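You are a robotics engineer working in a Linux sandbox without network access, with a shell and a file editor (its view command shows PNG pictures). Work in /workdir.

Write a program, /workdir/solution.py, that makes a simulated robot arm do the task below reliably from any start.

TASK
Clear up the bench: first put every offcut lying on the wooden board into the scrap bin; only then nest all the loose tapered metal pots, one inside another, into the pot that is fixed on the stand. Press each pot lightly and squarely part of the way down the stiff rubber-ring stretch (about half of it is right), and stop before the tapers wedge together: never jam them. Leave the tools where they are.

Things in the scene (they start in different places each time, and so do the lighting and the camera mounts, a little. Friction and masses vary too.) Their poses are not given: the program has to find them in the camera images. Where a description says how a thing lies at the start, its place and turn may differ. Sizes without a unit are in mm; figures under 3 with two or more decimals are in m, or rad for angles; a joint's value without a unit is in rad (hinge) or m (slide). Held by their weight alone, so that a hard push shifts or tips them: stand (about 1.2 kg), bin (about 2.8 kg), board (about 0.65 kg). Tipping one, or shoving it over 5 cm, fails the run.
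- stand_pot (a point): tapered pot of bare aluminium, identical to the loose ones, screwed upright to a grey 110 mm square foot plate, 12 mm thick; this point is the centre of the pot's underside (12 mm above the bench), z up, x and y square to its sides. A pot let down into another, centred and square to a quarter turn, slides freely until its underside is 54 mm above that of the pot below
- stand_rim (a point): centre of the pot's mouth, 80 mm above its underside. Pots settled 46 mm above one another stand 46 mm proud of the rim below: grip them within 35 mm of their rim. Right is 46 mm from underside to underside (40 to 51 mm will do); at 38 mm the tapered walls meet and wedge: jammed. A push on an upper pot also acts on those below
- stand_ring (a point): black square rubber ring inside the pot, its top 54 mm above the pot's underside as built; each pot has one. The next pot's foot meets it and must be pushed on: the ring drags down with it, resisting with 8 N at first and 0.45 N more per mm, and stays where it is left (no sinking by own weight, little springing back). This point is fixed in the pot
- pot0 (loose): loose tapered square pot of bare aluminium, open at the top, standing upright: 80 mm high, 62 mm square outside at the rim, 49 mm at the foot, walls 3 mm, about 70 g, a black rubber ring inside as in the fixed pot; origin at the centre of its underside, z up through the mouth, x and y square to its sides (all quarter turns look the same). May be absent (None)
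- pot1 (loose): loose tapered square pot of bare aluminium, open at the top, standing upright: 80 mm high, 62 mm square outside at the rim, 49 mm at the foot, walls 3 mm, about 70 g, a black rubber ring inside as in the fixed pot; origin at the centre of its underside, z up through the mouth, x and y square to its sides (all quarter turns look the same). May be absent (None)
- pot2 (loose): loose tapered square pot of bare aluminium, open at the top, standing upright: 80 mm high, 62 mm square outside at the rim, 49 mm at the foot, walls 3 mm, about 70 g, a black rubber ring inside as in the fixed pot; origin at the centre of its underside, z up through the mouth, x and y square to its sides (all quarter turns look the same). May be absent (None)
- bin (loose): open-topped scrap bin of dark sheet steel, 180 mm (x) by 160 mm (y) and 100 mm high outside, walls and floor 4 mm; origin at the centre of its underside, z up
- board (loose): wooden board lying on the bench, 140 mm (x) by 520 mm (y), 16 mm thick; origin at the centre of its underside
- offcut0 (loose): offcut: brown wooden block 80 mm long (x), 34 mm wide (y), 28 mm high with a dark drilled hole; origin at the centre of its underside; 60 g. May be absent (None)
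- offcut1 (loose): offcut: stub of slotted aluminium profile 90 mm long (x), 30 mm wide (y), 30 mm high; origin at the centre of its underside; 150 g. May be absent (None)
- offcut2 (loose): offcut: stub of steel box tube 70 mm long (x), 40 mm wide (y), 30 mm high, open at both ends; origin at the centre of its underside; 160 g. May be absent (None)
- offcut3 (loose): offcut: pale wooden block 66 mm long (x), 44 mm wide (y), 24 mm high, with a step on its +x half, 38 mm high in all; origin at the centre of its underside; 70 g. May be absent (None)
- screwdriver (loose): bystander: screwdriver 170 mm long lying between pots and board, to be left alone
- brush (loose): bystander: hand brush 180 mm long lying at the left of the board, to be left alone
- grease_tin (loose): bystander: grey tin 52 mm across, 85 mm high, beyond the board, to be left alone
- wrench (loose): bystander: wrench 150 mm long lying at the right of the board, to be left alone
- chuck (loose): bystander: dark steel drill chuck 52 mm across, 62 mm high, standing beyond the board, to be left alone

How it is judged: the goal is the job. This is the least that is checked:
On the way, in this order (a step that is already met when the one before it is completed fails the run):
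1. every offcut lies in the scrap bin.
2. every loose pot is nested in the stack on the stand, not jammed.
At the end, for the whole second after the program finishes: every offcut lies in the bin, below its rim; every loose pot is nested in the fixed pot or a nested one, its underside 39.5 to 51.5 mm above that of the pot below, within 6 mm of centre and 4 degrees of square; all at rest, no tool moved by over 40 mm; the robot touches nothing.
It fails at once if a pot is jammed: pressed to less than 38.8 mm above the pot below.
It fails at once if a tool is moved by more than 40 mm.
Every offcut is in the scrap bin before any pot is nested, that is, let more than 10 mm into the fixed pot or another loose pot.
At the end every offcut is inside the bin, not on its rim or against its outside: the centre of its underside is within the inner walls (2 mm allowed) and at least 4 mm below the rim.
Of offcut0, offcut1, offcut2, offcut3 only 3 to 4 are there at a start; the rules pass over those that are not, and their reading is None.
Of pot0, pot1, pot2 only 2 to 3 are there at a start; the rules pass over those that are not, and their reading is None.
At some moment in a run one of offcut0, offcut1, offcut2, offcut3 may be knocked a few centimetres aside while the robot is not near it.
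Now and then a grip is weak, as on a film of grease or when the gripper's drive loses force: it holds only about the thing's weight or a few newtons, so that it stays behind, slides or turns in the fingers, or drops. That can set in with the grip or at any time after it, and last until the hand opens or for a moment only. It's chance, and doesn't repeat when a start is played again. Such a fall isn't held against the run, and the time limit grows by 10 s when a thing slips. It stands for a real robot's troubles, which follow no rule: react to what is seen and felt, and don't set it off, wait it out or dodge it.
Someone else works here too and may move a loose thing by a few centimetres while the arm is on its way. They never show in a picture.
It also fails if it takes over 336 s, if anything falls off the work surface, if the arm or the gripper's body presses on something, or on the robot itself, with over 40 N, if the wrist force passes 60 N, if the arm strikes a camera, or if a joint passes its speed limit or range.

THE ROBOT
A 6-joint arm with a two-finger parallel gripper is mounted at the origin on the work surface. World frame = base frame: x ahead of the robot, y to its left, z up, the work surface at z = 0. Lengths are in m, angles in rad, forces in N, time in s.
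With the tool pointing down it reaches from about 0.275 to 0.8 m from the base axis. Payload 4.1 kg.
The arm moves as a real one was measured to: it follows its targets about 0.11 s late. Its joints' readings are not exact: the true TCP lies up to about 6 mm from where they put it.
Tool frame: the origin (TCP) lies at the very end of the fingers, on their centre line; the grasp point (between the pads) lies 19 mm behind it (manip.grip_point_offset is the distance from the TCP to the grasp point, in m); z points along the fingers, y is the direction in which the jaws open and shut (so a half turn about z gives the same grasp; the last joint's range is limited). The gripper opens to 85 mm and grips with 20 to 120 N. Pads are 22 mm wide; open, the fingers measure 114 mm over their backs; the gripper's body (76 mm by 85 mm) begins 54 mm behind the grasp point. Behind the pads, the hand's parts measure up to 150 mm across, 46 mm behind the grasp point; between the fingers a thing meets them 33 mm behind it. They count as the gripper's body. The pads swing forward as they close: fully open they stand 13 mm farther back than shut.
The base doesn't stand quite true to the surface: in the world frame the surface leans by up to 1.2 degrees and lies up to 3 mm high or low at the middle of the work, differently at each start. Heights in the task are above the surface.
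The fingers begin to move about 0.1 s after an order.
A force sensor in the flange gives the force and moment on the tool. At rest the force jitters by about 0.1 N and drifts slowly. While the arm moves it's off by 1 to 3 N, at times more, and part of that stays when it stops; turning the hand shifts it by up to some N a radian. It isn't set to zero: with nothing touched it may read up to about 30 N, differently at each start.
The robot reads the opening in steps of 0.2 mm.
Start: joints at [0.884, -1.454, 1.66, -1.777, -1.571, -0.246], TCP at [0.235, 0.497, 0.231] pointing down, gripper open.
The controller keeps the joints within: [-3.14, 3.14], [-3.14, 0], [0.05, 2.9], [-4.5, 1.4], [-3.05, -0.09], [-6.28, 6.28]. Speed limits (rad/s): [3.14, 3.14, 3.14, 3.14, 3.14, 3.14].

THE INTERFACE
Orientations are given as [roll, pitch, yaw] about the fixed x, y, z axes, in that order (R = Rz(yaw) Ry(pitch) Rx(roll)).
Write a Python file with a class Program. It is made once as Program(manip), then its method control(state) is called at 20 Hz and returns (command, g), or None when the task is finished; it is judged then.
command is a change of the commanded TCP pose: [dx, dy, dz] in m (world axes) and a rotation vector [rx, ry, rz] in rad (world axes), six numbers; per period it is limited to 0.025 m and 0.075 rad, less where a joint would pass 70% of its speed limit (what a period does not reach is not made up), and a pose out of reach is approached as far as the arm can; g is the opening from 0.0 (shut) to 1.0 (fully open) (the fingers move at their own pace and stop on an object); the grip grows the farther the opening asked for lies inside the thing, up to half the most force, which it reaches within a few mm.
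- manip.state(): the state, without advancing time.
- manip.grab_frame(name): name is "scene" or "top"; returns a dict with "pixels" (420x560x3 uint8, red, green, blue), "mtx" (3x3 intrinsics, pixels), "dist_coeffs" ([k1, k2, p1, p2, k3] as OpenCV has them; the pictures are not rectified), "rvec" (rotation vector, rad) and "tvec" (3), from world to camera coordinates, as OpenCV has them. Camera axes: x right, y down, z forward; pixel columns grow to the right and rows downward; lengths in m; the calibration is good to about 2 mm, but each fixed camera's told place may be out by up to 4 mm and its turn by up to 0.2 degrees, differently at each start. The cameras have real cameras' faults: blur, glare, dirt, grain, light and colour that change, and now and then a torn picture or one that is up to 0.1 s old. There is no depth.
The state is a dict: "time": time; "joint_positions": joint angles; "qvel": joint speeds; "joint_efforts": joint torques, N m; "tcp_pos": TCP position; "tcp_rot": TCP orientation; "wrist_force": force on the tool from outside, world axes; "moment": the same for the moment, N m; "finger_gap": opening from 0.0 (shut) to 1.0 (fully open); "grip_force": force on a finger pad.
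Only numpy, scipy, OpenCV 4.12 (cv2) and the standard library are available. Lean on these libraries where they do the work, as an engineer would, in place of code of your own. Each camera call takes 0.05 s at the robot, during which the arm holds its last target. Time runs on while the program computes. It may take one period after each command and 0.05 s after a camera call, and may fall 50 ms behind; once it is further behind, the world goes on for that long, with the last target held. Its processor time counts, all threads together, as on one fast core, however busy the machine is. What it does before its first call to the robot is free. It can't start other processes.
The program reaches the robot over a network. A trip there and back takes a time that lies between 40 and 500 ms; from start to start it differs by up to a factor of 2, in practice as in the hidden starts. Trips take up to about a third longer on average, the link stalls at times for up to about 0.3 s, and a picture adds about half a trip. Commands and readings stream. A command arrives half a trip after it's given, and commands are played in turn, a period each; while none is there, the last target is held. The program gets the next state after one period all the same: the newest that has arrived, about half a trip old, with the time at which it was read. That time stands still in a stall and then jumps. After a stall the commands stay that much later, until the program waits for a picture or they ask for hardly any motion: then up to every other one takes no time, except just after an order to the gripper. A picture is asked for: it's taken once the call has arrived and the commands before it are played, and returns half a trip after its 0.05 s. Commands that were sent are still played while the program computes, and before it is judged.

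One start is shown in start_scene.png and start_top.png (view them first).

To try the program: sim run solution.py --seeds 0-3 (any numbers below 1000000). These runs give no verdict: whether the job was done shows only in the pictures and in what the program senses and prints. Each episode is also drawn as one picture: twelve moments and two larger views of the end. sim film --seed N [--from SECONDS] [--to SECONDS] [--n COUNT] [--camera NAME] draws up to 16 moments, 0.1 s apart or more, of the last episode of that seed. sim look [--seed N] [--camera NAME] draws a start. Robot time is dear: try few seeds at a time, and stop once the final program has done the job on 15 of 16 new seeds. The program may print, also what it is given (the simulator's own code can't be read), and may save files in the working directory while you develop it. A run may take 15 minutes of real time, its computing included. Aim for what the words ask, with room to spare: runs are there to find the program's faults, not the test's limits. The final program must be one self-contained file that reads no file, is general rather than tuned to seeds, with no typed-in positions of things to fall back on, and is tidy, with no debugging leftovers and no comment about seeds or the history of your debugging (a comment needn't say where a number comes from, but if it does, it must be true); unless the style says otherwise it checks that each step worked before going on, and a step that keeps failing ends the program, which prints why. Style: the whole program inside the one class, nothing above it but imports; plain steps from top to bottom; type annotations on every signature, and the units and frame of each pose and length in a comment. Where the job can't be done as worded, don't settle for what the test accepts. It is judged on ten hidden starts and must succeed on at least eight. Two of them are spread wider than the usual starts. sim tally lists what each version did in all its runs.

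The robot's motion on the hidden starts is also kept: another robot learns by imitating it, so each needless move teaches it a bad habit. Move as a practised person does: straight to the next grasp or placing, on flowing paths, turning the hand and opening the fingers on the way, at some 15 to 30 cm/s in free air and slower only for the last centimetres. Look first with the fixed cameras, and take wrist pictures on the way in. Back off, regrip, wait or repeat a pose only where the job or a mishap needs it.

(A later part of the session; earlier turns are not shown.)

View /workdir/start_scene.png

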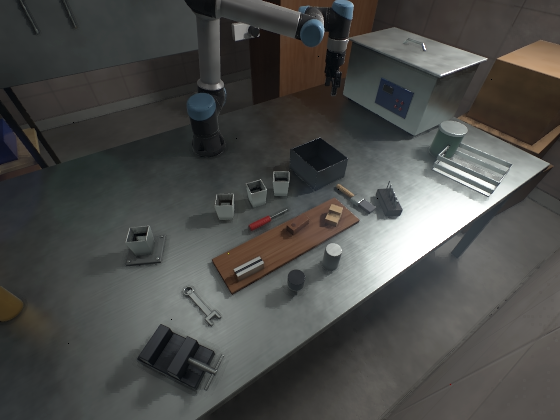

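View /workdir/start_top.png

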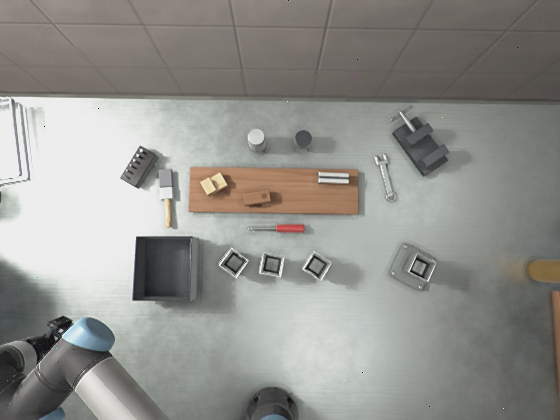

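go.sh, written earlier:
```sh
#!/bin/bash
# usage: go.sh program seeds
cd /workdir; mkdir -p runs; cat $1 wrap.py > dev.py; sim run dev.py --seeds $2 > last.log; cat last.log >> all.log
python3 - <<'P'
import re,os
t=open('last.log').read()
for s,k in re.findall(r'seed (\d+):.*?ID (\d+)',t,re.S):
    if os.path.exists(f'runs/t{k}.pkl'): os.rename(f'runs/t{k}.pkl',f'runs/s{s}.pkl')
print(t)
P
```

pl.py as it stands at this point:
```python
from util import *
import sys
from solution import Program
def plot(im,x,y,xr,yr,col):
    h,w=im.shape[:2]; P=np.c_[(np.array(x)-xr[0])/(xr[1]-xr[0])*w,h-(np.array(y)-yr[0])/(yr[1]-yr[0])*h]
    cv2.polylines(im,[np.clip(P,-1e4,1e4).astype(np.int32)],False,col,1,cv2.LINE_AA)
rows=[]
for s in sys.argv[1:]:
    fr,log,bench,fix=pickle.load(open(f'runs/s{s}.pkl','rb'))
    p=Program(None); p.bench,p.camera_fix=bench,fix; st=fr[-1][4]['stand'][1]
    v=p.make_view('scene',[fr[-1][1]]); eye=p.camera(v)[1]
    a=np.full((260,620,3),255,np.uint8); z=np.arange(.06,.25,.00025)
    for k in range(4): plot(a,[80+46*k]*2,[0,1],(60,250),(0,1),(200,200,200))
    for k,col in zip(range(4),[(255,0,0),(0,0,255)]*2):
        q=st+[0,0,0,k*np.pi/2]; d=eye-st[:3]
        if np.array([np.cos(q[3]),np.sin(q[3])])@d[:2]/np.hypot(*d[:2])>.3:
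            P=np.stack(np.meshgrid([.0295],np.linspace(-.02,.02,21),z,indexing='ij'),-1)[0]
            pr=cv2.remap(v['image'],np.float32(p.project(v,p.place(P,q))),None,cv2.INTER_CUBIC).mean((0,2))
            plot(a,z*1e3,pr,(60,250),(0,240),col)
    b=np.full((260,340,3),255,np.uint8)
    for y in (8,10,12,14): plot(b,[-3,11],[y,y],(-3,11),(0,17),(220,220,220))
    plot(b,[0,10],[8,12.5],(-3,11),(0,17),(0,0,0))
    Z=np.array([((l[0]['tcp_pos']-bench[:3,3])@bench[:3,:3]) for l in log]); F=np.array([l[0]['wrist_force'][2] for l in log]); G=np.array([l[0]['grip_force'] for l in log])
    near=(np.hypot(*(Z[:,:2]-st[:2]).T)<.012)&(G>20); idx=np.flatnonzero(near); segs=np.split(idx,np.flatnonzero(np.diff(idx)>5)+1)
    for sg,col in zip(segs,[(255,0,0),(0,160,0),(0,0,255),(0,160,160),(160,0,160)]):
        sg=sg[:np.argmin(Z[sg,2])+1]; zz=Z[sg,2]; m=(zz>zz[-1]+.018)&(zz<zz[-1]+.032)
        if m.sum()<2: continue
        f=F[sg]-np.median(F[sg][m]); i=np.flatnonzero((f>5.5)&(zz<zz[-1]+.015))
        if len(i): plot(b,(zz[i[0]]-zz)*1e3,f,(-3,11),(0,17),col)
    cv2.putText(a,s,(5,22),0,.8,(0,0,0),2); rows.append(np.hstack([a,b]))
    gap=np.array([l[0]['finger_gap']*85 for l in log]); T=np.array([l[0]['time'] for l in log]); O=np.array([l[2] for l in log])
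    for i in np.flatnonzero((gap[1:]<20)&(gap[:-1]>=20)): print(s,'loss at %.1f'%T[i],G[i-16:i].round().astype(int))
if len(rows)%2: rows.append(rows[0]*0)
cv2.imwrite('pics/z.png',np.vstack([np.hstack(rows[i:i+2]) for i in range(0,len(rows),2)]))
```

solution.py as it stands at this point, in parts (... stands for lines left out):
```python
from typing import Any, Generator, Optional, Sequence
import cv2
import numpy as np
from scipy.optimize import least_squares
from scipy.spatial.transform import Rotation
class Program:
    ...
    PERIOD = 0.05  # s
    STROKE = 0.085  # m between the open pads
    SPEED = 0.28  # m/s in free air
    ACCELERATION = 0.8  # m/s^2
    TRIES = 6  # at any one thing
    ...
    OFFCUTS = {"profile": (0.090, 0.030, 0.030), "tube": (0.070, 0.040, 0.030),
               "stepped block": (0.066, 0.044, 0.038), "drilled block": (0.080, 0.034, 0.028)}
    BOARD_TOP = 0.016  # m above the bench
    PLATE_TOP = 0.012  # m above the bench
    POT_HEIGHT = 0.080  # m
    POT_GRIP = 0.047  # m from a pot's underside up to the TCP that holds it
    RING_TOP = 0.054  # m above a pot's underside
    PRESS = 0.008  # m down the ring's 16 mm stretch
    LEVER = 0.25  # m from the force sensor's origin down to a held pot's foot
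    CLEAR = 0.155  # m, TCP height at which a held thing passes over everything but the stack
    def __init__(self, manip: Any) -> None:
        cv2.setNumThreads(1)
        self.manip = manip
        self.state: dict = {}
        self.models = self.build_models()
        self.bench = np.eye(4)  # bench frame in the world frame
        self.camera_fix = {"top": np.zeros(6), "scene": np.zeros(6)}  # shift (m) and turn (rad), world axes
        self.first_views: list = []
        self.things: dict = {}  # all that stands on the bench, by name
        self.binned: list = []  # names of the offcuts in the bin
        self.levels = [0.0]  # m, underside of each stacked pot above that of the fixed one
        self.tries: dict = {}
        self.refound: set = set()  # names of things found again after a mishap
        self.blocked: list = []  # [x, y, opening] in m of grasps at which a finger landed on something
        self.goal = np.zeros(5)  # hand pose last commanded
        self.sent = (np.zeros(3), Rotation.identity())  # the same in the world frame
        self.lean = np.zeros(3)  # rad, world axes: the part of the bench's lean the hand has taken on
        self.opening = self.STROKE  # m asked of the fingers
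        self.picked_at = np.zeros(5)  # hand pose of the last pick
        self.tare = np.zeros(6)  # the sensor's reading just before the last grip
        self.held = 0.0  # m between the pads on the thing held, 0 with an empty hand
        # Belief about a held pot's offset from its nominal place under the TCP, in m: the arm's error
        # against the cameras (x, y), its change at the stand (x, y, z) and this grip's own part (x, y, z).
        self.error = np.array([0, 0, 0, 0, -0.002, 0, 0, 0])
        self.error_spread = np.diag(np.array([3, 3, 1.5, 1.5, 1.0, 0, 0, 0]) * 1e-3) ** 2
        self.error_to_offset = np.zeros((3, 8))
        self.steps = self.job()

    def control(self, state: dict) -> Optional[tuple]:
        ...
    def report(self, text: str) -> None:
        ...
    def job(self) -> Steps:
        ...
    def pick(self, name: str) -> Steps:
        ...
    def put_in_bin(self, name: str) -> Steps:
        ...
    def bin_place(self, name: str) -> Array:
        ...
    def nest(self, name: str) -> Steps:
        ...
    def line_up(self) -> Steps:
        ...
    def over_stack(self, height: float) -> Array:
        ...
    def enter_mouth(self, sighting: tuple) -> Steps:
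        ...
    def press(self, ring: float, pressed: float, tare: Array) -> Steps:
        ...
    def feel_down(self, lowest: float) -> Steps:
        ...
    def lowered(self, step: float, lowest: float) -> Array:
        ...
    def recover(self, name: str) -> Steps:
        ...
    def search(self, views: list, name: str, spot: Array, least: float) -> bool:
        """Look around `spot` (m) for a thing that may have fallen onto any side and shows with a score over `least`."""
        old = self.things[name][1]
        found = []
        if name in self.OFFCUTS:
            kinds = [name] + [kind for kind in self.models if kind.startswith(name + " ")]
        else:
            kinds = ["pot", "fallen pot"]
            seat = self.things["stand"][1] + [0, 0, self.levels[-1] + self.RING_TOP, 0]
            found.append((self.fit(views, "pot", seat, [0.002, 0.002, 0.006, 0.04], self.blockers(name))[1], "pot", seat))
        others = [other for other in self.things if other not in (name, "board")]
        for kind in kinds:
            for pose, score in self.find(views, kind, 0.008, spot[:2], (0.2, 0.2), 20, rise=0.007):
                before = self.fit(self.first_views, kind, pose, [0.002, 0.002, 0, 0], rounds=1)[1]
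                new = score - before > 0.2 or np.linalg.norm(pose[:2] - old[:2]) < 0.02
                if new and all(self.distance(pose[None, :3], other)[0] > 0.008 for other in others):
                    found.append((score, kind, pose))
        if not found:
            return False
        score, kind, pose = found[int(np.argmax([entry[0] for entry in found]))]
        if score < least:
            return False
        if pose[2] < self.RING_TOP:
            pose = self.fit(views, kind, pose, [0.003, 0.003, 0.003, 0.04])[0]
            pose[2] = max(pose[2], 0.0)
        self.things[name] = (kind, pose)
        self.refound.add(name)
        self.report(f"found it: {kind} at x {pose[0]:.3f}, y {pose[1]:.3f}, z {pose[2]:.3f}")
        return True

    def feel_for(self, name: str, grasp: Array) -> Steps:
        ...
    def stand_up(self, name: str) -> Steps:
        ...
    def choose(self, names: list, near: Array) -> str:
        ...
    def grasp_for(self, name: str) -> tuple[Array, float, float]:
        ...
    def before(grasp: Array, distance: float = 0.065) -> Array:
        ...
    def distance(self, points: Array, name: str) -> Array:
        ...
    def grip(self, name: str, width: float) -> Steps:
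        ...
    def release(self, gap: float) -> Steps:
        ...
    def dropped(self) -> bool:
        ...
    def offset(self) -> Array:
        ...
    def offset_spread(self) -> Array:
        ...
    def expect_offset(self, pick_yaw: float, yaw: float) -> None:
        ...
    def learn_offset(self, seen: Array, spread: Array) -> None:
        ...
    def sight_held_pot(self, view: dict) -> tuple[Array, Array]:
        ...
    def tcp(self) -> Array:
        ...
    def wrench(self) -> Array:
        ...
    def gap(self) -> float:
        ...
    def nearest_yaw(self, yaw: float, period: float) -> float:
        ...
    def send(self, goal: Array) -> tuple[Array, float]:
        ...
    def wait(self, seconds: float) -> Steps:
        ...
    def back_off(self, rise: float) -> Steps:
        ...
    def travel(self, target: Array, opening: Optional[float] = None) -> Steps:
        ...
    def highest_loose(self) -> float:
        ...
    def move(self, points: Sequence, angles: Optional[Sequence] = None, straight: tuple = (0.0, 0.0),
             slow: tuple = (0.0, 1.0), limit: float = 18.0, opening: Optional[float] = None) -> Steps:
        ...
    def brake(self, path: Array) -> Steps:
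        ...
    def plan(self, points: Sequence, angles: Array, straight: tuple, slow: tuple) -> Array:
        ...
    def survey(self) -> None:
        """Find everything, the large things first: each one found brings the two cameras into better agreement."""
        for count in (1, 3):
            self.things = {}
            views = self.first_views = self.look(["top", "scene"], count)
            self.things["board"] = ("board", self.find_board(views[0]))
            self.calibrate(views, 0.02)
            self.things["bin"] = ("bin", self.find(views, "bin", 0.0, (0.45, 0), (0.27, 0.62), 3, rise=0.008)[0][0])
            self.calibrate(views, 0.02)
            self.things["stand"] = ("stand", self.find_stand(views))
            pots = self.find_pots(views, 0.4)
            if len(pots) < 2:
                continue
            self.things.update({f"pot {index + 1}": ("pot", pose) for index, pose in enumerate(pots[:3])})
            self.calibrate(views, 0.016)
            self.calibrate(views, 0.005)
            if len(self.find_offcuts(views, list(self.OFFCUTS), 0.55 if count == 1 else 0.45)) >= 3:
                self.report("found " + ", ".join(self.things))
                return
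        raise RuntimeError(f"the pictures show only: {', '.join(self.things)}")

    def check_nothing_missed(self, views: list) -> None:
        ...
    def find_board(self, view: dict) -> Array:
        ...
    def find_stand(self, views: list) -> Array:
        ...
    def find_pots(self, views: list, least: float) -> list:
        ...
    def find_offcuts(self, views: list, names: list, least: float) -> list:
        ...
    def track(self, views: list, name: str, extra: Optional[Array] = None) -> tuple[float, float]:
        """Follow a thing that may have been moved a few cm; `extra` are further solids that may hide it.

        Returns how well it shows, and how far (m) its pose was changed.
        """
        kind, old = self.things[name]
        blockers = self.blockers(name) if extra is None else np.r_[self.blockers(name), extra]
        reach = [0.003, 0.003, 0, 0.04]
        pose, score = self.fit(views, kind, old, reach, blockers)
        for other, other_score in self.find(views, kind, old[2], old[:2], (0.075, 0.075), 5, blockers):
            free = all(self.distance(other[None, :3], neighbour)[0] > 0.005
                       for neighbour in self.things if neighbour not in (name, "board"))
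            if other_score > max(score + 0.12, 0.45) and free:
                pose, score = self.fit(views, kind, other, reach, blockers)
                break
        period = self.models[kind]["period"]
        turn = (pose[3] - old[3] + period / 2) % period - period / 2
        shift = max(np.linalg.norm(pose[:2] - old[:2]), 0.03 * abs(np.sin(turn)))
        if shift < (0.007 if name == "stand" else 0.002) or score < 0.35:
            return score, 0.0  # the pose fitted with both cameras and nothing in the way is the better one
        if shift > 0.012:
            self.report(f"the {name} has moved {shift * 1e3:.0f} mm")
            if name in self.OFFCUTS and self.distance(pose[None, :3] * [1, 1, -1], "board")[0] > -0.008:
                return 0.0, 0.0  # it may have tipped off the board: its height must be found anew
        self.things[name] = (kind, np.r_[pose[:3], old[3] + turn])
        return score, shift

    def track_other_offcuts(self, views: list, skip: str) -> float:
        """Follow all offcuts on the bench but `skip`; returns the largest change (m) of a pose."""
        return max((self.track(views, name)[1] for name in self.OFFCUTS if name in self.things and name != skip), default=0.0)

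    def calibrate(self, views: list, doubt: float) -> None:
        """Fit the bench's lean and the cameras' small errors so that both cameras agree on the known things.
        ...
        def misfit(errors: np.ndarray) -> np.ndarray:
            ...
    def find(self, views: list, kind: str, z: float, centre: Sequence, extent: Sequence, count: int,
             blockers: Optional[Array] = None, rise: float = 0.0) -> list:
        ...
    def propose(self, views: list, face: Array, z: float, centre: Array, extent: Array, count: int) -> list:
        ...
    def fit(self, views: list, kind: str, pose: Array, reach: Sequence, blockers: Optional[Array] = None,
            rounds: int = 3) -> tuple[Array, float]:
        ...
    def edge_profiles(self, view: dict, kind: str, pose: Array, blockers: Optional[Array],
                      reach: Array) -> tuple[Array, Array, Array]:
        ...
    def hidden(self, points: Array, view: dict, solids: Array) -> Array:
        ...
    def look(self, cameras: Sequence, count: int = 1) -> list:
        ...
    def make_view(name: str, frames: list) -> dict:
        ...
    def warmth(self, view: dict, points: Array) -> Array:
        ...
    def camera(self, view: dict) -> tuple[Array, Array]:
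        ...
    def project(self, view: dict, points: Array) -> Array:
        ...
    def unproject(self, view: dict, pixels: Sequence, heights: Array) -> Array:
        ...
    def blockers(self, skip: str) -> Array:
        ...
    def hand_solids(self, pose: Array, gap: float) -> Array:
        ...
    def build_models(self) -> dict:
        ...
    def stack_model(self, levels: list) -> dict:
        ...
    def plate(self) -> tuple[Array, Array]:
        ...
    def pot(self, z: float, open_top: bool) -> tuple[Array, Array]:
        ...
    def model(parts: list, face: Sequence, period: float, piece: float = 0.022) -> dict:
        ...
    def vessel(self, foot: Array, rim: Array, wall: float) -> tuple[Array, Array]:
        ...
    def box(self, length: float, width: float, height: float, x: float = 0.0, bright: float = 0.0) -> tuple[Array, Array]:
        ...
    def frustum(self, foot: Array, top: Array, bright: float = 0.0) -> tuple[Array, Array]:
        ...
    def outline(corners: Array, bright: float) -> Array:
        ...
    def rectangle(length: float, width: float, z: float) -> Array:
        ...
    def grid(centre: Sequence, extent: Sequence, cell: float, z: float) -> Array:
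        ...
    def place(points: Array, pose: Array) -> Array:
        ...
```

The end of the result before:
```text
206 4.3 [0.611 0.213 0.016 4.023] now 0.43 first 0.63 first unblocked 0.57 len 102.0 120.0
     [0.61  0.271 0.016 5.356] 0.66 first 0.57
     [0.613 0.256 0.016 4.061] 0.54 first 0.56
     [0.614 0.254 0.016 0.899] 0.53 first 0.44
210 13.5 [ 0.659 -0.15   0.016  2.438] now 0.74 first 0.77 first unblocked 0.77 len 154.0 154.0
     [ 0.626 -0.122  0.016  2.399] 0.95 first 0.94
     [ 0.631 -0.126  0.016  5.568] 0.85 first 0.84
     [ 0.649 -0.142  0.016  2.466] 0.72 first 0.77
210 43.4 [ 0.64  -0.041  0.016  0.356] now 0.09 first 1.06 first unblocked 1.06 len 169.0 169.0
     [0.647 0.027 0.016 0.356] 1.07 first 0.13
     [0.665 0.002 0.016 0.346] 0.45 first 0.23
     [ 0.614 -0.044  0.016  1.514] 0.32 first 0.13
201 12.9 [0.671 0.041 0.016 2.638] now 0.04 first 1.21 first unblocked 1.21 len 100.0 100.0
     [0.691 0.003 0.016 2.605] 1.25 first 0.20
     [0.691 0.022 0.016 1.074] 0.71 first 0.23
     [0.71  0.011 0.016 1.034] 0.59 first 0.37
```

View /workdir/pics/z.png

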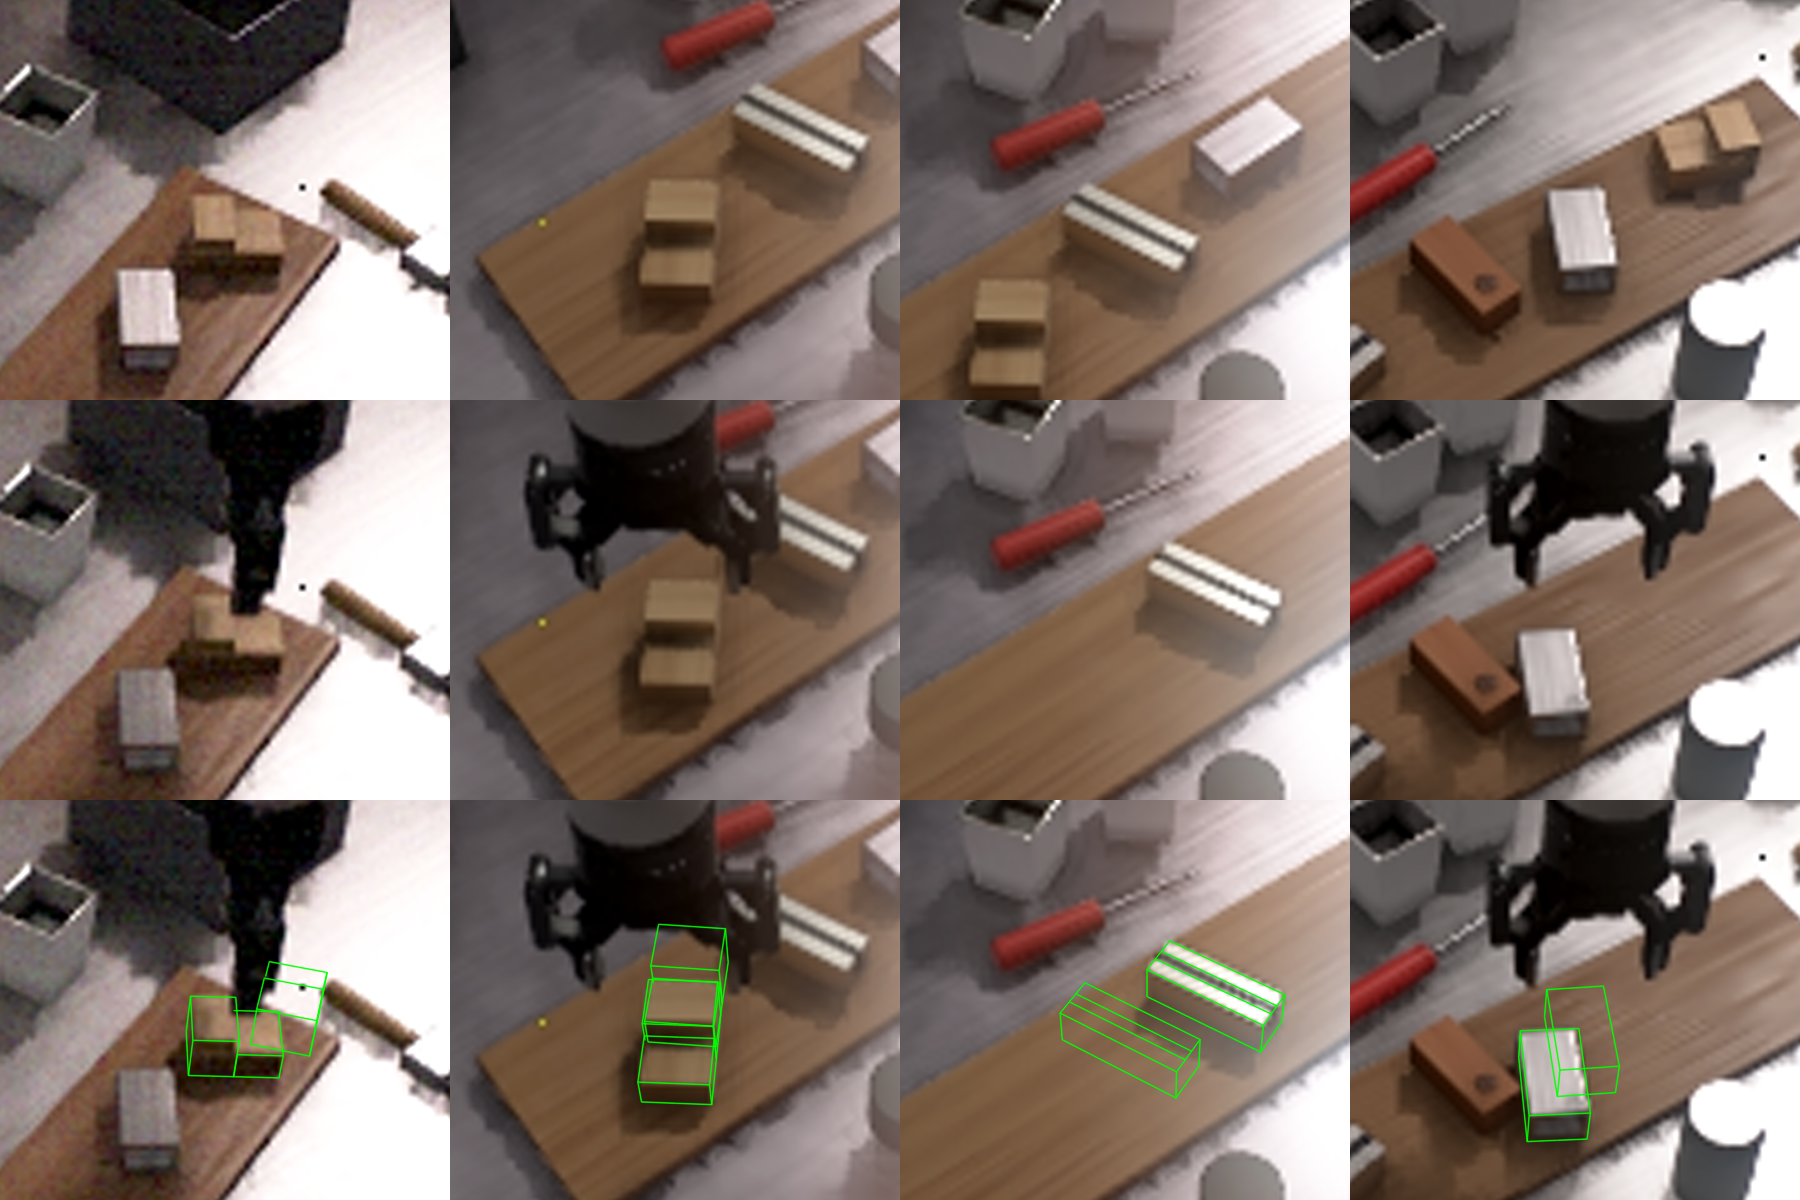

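```bash
cd /workdir && export OMP_NUM_THREADS=1 OPENBLAS_NUM_THREADS=1; cp solution.py v12.py; python3 - <<'P'
s=open('solution.py').read()
def rep(a,b):
    global s
    assert s.count(a)==1,a
    s=s.replace(a,b)
rep('''        self.first_views: list = []
''','''        self.first_views: dict = {}  # by camera
        self.first_places: dict = {}  # m, x and y of each thing in those views, by name
''')
rep('''            views = self.first_views = self.look(["top", "scene"], count)
''','''            views = self.look(["top", "scene"], count)
''')
rep('''                self.report("found " + ", ".join(self.things))
''','''                self.first_views = {view["name"]: view for view in views}
                self.first_places = {name: pose[:2] for name, (_, pose) in self.things.items()}
                self.report("found " + ", ".join(self.things))
''')
rep('''                before = self.fit(self.first_views, kind, pose, [0.002, 0.002, 0, 0], rounds=1)[1]
                new = score - before > 0.2 or np.linalg.norm(pose[:2] - old[:2]) < 0.02
                if new and all(self.distance(pose[None, :3], other)[0] > 0.008 for other in others):
''','''                free = all(self.distance(pose[None, :3], other)[0] > 0.008 for other in others)
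                if free and self.credible(views, name, kind, pose, score):
''')
rep('''        old = self.things[name][1]
        found = []
''','''        found = []
''')
rep('''            if other_score > max(score + 0.12, 0.45) and free:
''','''            if other_score > max(score + 0.12, 0.45) and free and self.credible(views, name, kind, other, other_score, blockers):
''')
rep('''    def track_other_offcuts(''','''    def credible(self, views: list, name: str, kind: str, pose: Array, score: float, blockers: Optional[Array] = None) -> bool:
        """Whether a match is where the thing was before, or else is new: clutter matches the first pictures just as well."""
        last = self.things[name][1][:2]
        if min(np.linalg.norm(pose[:2] - place) for place in (last, self.first_places.get(name, last))) < 0.015:
            return True
        first = [self.first_views[view["name"]] for view in views]
        return score - self.fit(first, kind, pose, [0.002, 0.002, 0, 0], blockers, rounds=1)[1] > 0.2

    def track_other_offcuts(''')
open('solution.py','w').write(s)
P
cat > rt.py <<'P'
import pickle,numpy as np,glob,re
from solution import Program
from multiprocessing import Pool
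class P(Program):
    def credible(s,views,name,kind,pose,score,blockers=None):
        r=Program.credible(s,views,name,kind,pose,score,blockers)
        f=s.fit([s.first_views[v['name']] for v in views],kind,pose,[.002,.002,0,0],blockers,rounds=1)[1]
        o=s.fit(views,kind,s.things[name][1],[.003,.003,0,.04],blockers)[1]
        s.out.append('t%.1f %s %dmm old %.2f new %.2f first %.2f %s'%(s.state['time'],name,np.linalg.norm(pose[:2]-s.things[name][1][:2])*1e3,o,score,f,'JUMP' if r else 'no')); return r
def one(s):
    fr,log,bench,fix=pickle.load(open(f'runs/s{s}.pkl','rb'))
    class M:
        def state(_): return fr[0][2]
        def grab_frame(_,c): return [f for f in fr if f[0]==c][0][1]
    p=P(M()); p.out=[]; p.state=fr[0][2]; p.report=lambda t:None; p.survey(); p.bench,p.camera_fix=bench,fix; near=None
    for c,f,st,goal,th in fr[2:-2]:
        if c!='scene' or not th: continue
        p.things=dict(th);p.state=st;p.goal=goal; v=[p.make_view(c,[f])]; offs=[n for n in p.OFFCUTS if n in th]
        loose=offs or [n for n in th if n.startswith('pot')]
        if st['grip_force']>5: names=[n for n in offs if n!=near]+['bin']*bool(offs)
        else: near=min(loose,key=lambda n:np.linalg.norm(th[n][1][:2]-goal[:2])); names=offs or [near]
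        for n in names: p.track(v,n)
    return s,p.out
for s,o in Pool(4).map(one,list(range(100,114))+list(range(200,214))):
    for l in o: print(s,l)
P
python3 rt.py; python3 pl.py 207 208 209 210 211 212 213
```

View /workdir/pics/z.png

```text
102 t8.6 bin 27mm old 0.28 new 1.09 first 0.19 JUMP
103 t9.5 bin 18mm old 0.55 new 1.17 first 0.36 JUMP
105 t8.1 bin 29mm old 0.06 new 1.12 first 0.07 JUMP
108 t11.1 bin 25mm old 0.27 new 1.03 first 0.08 JUMP
111 t16.5 drilled block 46mm old -0.00 new 0.89 first 0.14 JUMP
201 t12.9 tube 42mm old 0.04 new 1.25 first 0.16 JUMP
203 t9.5 bin 23mm old 0.34 new 1.19 first 0.09 JUMP
203 t22.6 stepped block 42mm old -0.01 new 0.95 first 0.02 JUMP
205 t8.9 bin 20mm old 0.51 new 1.20 first 0.60 JUMP
205 t17.4 drilled block 46mm old 0.12 new 0.97 first 0.12 JUMP
206 t4.3 stepped block 57mm old 0.43 new 0.66 first 0.54 no
206 t11.5 stepped block 51mm old 0.30 new 0.59 first 0.57 JUMP
206 t11.7 stepped block 52mm old 0.27 new 0.57 first 0.58 JUMP
206 t15.7 stepped block 52mm old 0.28 new 0.56 first 0.58 JUMP
206 t15.9 stepped block 52mm old 0.26 new 0.57 first 0.56 JUMP
207 t8.9 bin 16mm old 0.67 new 1.16 first 0.72 JUMP
210 t9.7 bin 22mm old 0.43 new 1.03 first 0.11 JUMP
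210 t13.5 stepped block 42mm old 0.74 new 0.95 first 0.93 no
210 t43.4 profile 68mm old 0.09 new 1.07 first 0.12 JUMP
211 t8.7 bin 22mm old 0.28 new 1.03 first 0.32 JUMP
210 loss at 20.1 [0 0 0 0 0 0 0 0 0 0 0 0 0 0 0 0]
```

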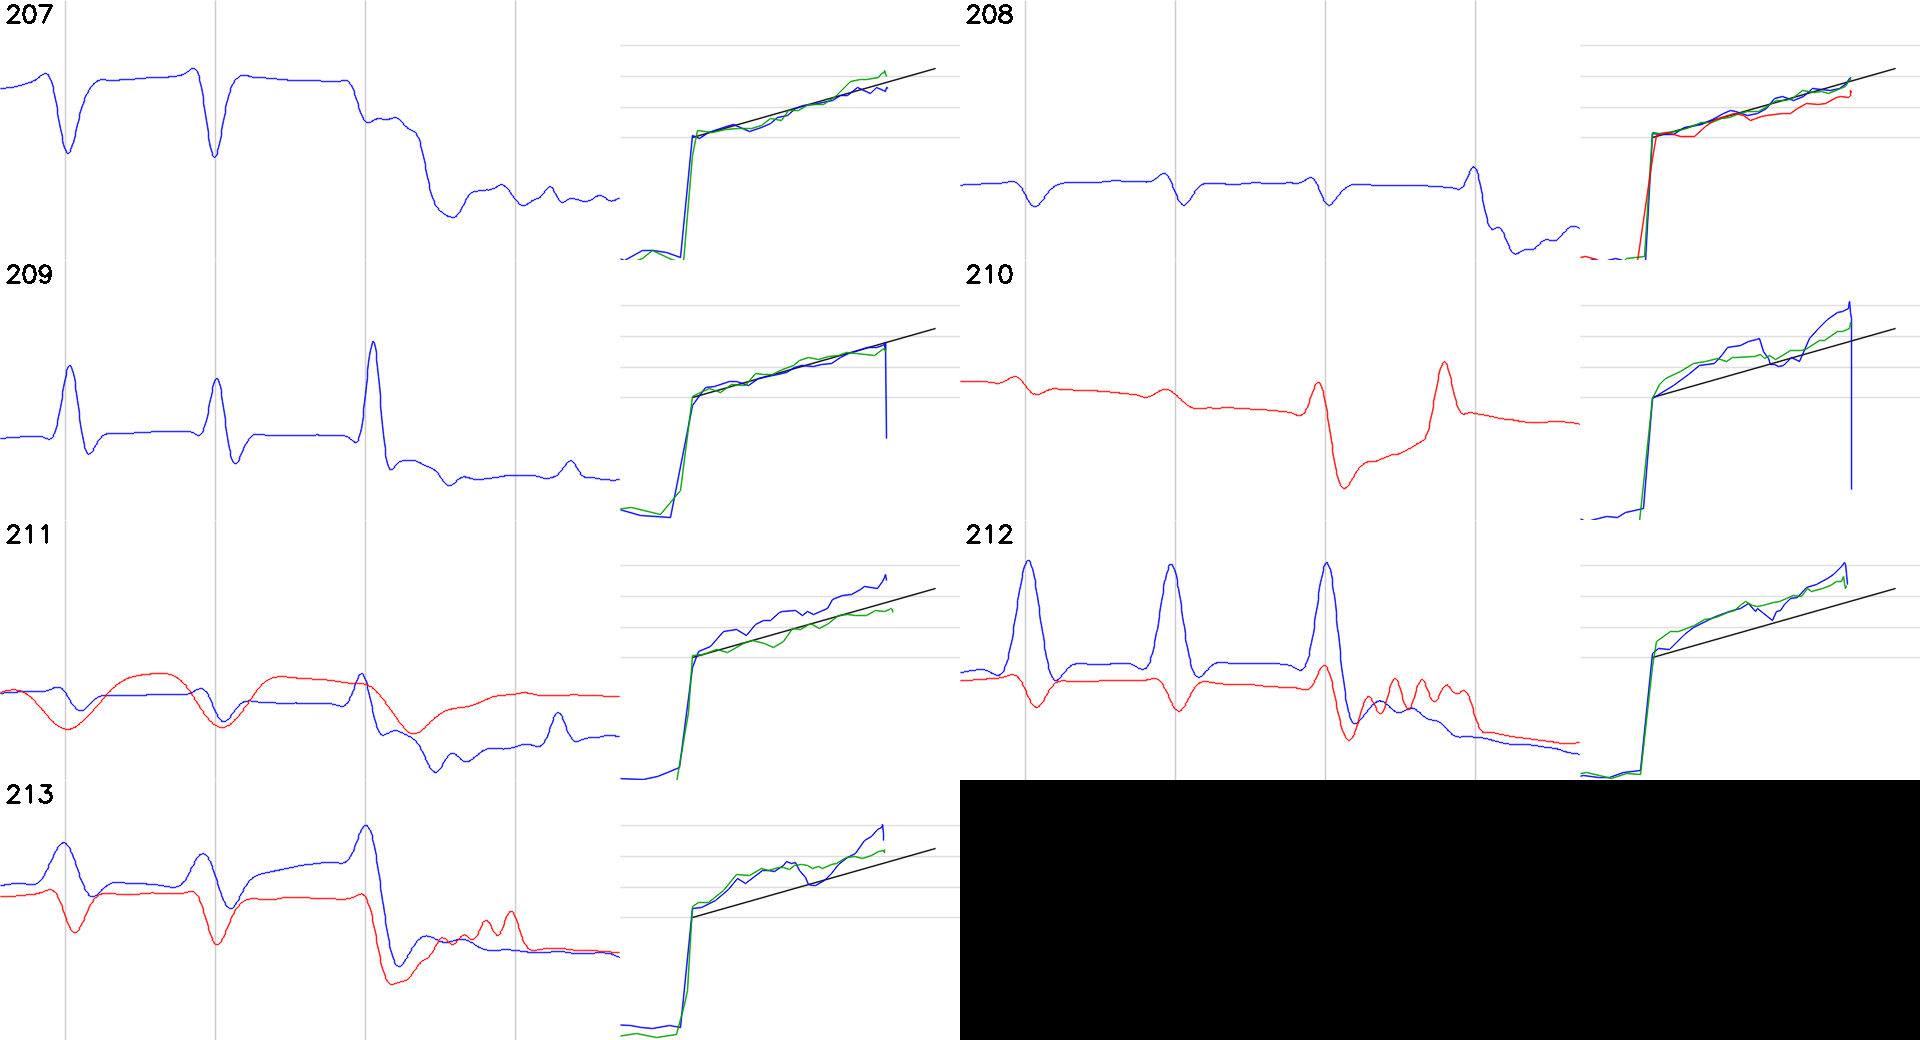

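```bash
cd /workdir && export OMP_NUM_THREADS=1 OPENBLAS_NUM_THREADS=1; python3 - <<'P'
s=open('solution.py').read()
def rep(a,b):
    global s
    assert s.count(a)==1,a
    s=s.replace(a,b)
rep("blockers, rounds=1)[1] > 0.2\n","blockers, rounds=1)[1] > 0.25\n")
rep('''            if other_score > max(score + 0.12, 0.45) and free and self.credible(views, name, kind, other, other_score, blockers):
''','''            better = other_score > max(score + 0.12, 0.45)
            if better and free and self.credible(views, name, kind, other, other_score, blockers):
''')
open('solution.py','w').write(s)
P
python3 - <<'P'
import pickle,numpy as np
from solution import Program
for s,t in((206,11.5),(210,24.3)):
    fr=pickle.load(open(f'runs/s{s}.pkl','rb'))[0]
    class M:
        def state(_): return fr[0][2]
        def grab_frame(_,c): return [f for f in fr if f[0]==c][0][1]
    p=Program(M()); p.state=fr[0][2]; p.survey(); print(p.first_places['stepped block'])
    g=[min([x for x in fr if x[0]==c],key=lambda x:abs(x[2]['time']-t)) for c in('top','scene')]
    p.things=dict(g[1][4]);p.state=g[1][2];p.goal=g[1][3]
    p.search([p.make_view(x[0],[x[1]]) for x in g],'stepped block',p.things['stepped block'][1][:3],.55)
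P
md5sum solution.py; ./go.sh solution.py 300-307 | grep -v "KF\|track\|press\|in the bin$\|ID \|printed\|drawn"; S=$(for s in $(seq 300 307); do [ -f runs/s$s.pkl ] && echo $s; done); python3 ver.py $S >/dev/null; cp pics/z.png pics/v.png; python3 pl.py $S
```

View /workdir/pics/v.png

View /workdir/pics/z.png

```text
  0.1 s  found board, bin, stand, pot 1, pot 2, tube, profile, stepped block
[0.61070293 0.21329493]
 11.5 s  found it: stepped block at x 0.611, y 0.213, z 0.017
  0.2 s  found board, bin, stand, pot 1, pot 2, tube, profile, stepped block, drilled block
[ 0.65866933 -0.15009227]
 24.2 s  found it: stepped block at x 0.659, y -0.151, z 0.017
a9fa084e3ef436d4c548098a74b997af  solution.py
seed 300: ran (64.18 s, 2.62 s of it while the program computed)
  peaks (forces smoothed over 0.04 s; joint_speed as a share of its limit): {'wrist_N': 13.36, 'joint_speed': 0.35}; upsets: ['bin was moved 15 mm at 8.9 s']
      0.4 s  found board, bin, stand, pot 1, pot 2, tube, stepped block, profile, drilled block
      9.6 s  the bin has moved 17 mm
     48.9 s  the pot 2 is nested, 7.6 mm down the ring
     61.7 s  the pot 1 is nested, 7.7 mm down the ring
     62.3 s  done: 4 offcuts in the bin, 2 pots nested
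seed 301: ran (62.23 s, 2.57 s of it while the program computed)
  peaks (forces smoothed over 0.04 s; joint_speed as a share of its limit): {'wrist_N': 13.55, 'joint_speed': 0.51}; upsets: ['bin was moved 23 mm at 8.8 s']
      0.4 s  found board, bin, stand, pot 1, pot 2, pot 3, tube, profile, drilled block
      9.8 s  the bin has moved 22 mm
     38.9 s  the pot 3 is nested, 7.6 mm down the ring
     48.6 s  the pot 1 is nested, 7.7 mm down the ring
     59.8 s  the pot 2 is nested, 7.7 mm down the ring
     60.4 s  done: 3 offcuts in the bin, 3 pots nested
seed 302: ran (64.13 s, 2.46 s of it while the program computed)
  peaks (forces smoothed over 0.04 s; joint_speed as a share of its limit): {'wrist_N': 14.23, 'joint_speed': 0.29}; upsets: ['bin was moved 35 mm at 2.8 s']
      0.4 s  found board, bin, stand, pot 1, pot 2, pot 3, stepped block, profile, drilled block
      8.4 s  the bin has moved 37 mm
     40.2 s  the pot 3 is nested, 7.6 mm down the ring
     50.6 s  the pot 1 is nested, 7.7 mm down the ring
     61.7 s  the pot 2 is nested, 7.7 mm down the ring
     62.3 s  done: 3 offcuts in the bin, 3 pots nested
seed 303: ran (65.65 s, 2.79 s of it while the program computed)
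  peaks (forces smoothed over 0.04 s; joint_speed as a share of its limit): {'wrist_N': 16.69, 'joint_speed': 0.5}; upsets: ['offcut3 knocked at 55.2 s']
      0.4 s  found board, bin, stand, pot 1, pot 2, tube, profile, stepped block, drilled block
     43.2 s  the foot touched the rim: shifting it
     44.5 s  the foot touched the rim: shifting it
     45.9 s  the foot touched the rim: shifting it
     50.7 s  the pot 2 is nested, 7.8 mm down the ring
     63.3 s  the pot 1 is nested, 7.6 mm down the ring
     63.9 s  done: 4 offcuts in the bin, 2 pots nested
seed 304: ran (57.55 s, 2.75 s of it while the program computed)
  peaks (forces smoothed over 0.04 s; joint_speed as a share of its limit): {'wrist_N': 12.42, 'joint_speed': 0.3}
      0.3 s  found board, bin, stand, pot 1, pot 2, tube, profile, stepped block, drilled block
     43.9 s  the pot 2 is nested, 7.7 mm down the ring
     55.3 s  the pot 1 is nested, 7.6 mm down the ring
     55.9 s  done: 4 offcuts in the bin, 2 pots nested
seed 305: ran (64.22 s, 2.81 s of it while the program computed)
  peaks (forces smoothed over 0.04 s; joint_speed as a share of its limit): {'wrist_N': 13.5, 'joint_speed': 0.51}; upsets: ['bin was moved 32 mm at 9.0 s', 'offcut1 knocked at 18.2 s']
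      0.4 s  found board, bin, stand, pot 1, pot 2, tube, profile, stepped block, drilled block
     10.2 s  the bin has moved 32 mm
     18.4 s  the profile has moved 17 mm
     22.2 s  the profile has moved 37 mm
     48.8 s  the pot 2 is nested, 7.7 mm down the ring
     61.6 s  the pot 1 is nested, 7.8 mm down the ring
     62.2 s  done: 4 offcuts in the bin, 2 pots nested
seed 306: ran (69.77 s, 2.67 s of it while the program computed)
  peaks (forces smoothed over 0.04 s; joint_speed as a share of its limit): {'wrist_N': 13.38, 'joint_speed': 0.46}; upsets: ['bin was moved 31 mm at 8.4 s']
      0.3 s  found board, bin, stand, pot 1, pot 2, pot 3, tube, stepped block, drilled block, profile
      9.4 s  the bin has moved 32 mm
     44.6 s  the pot 3 is nested, 7.7 mm down the ring
     55.6 s  the pot 1 is nested, 7.8 mm down the ring
     67.4 s  the pot 2 is nested, 7.8 mm down the ring
     68.0 s  done: 4 offcuts in the bin, 3 pots nested
seed 307: ran (61.33 s, 2.58 s of it while the program computed)
  peaks (forces smoothed over 0.04 s; joint_speed as a share of its limit): {'wrist_N': 12.93, 'joint_speed': 0.29}
      0.4 s  found board, bin, stand, pot 1, pot 2, tube, profile, stepped block, drilled block
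     45.9 s  the pot 2 is nested, 7.6 mm down the ring
     58.9 s  the pot 1 is nested, 7.7 mm down the ring
     59.5 s  done: 4 offcuts in the bin, 2 pots nested
8 run
```

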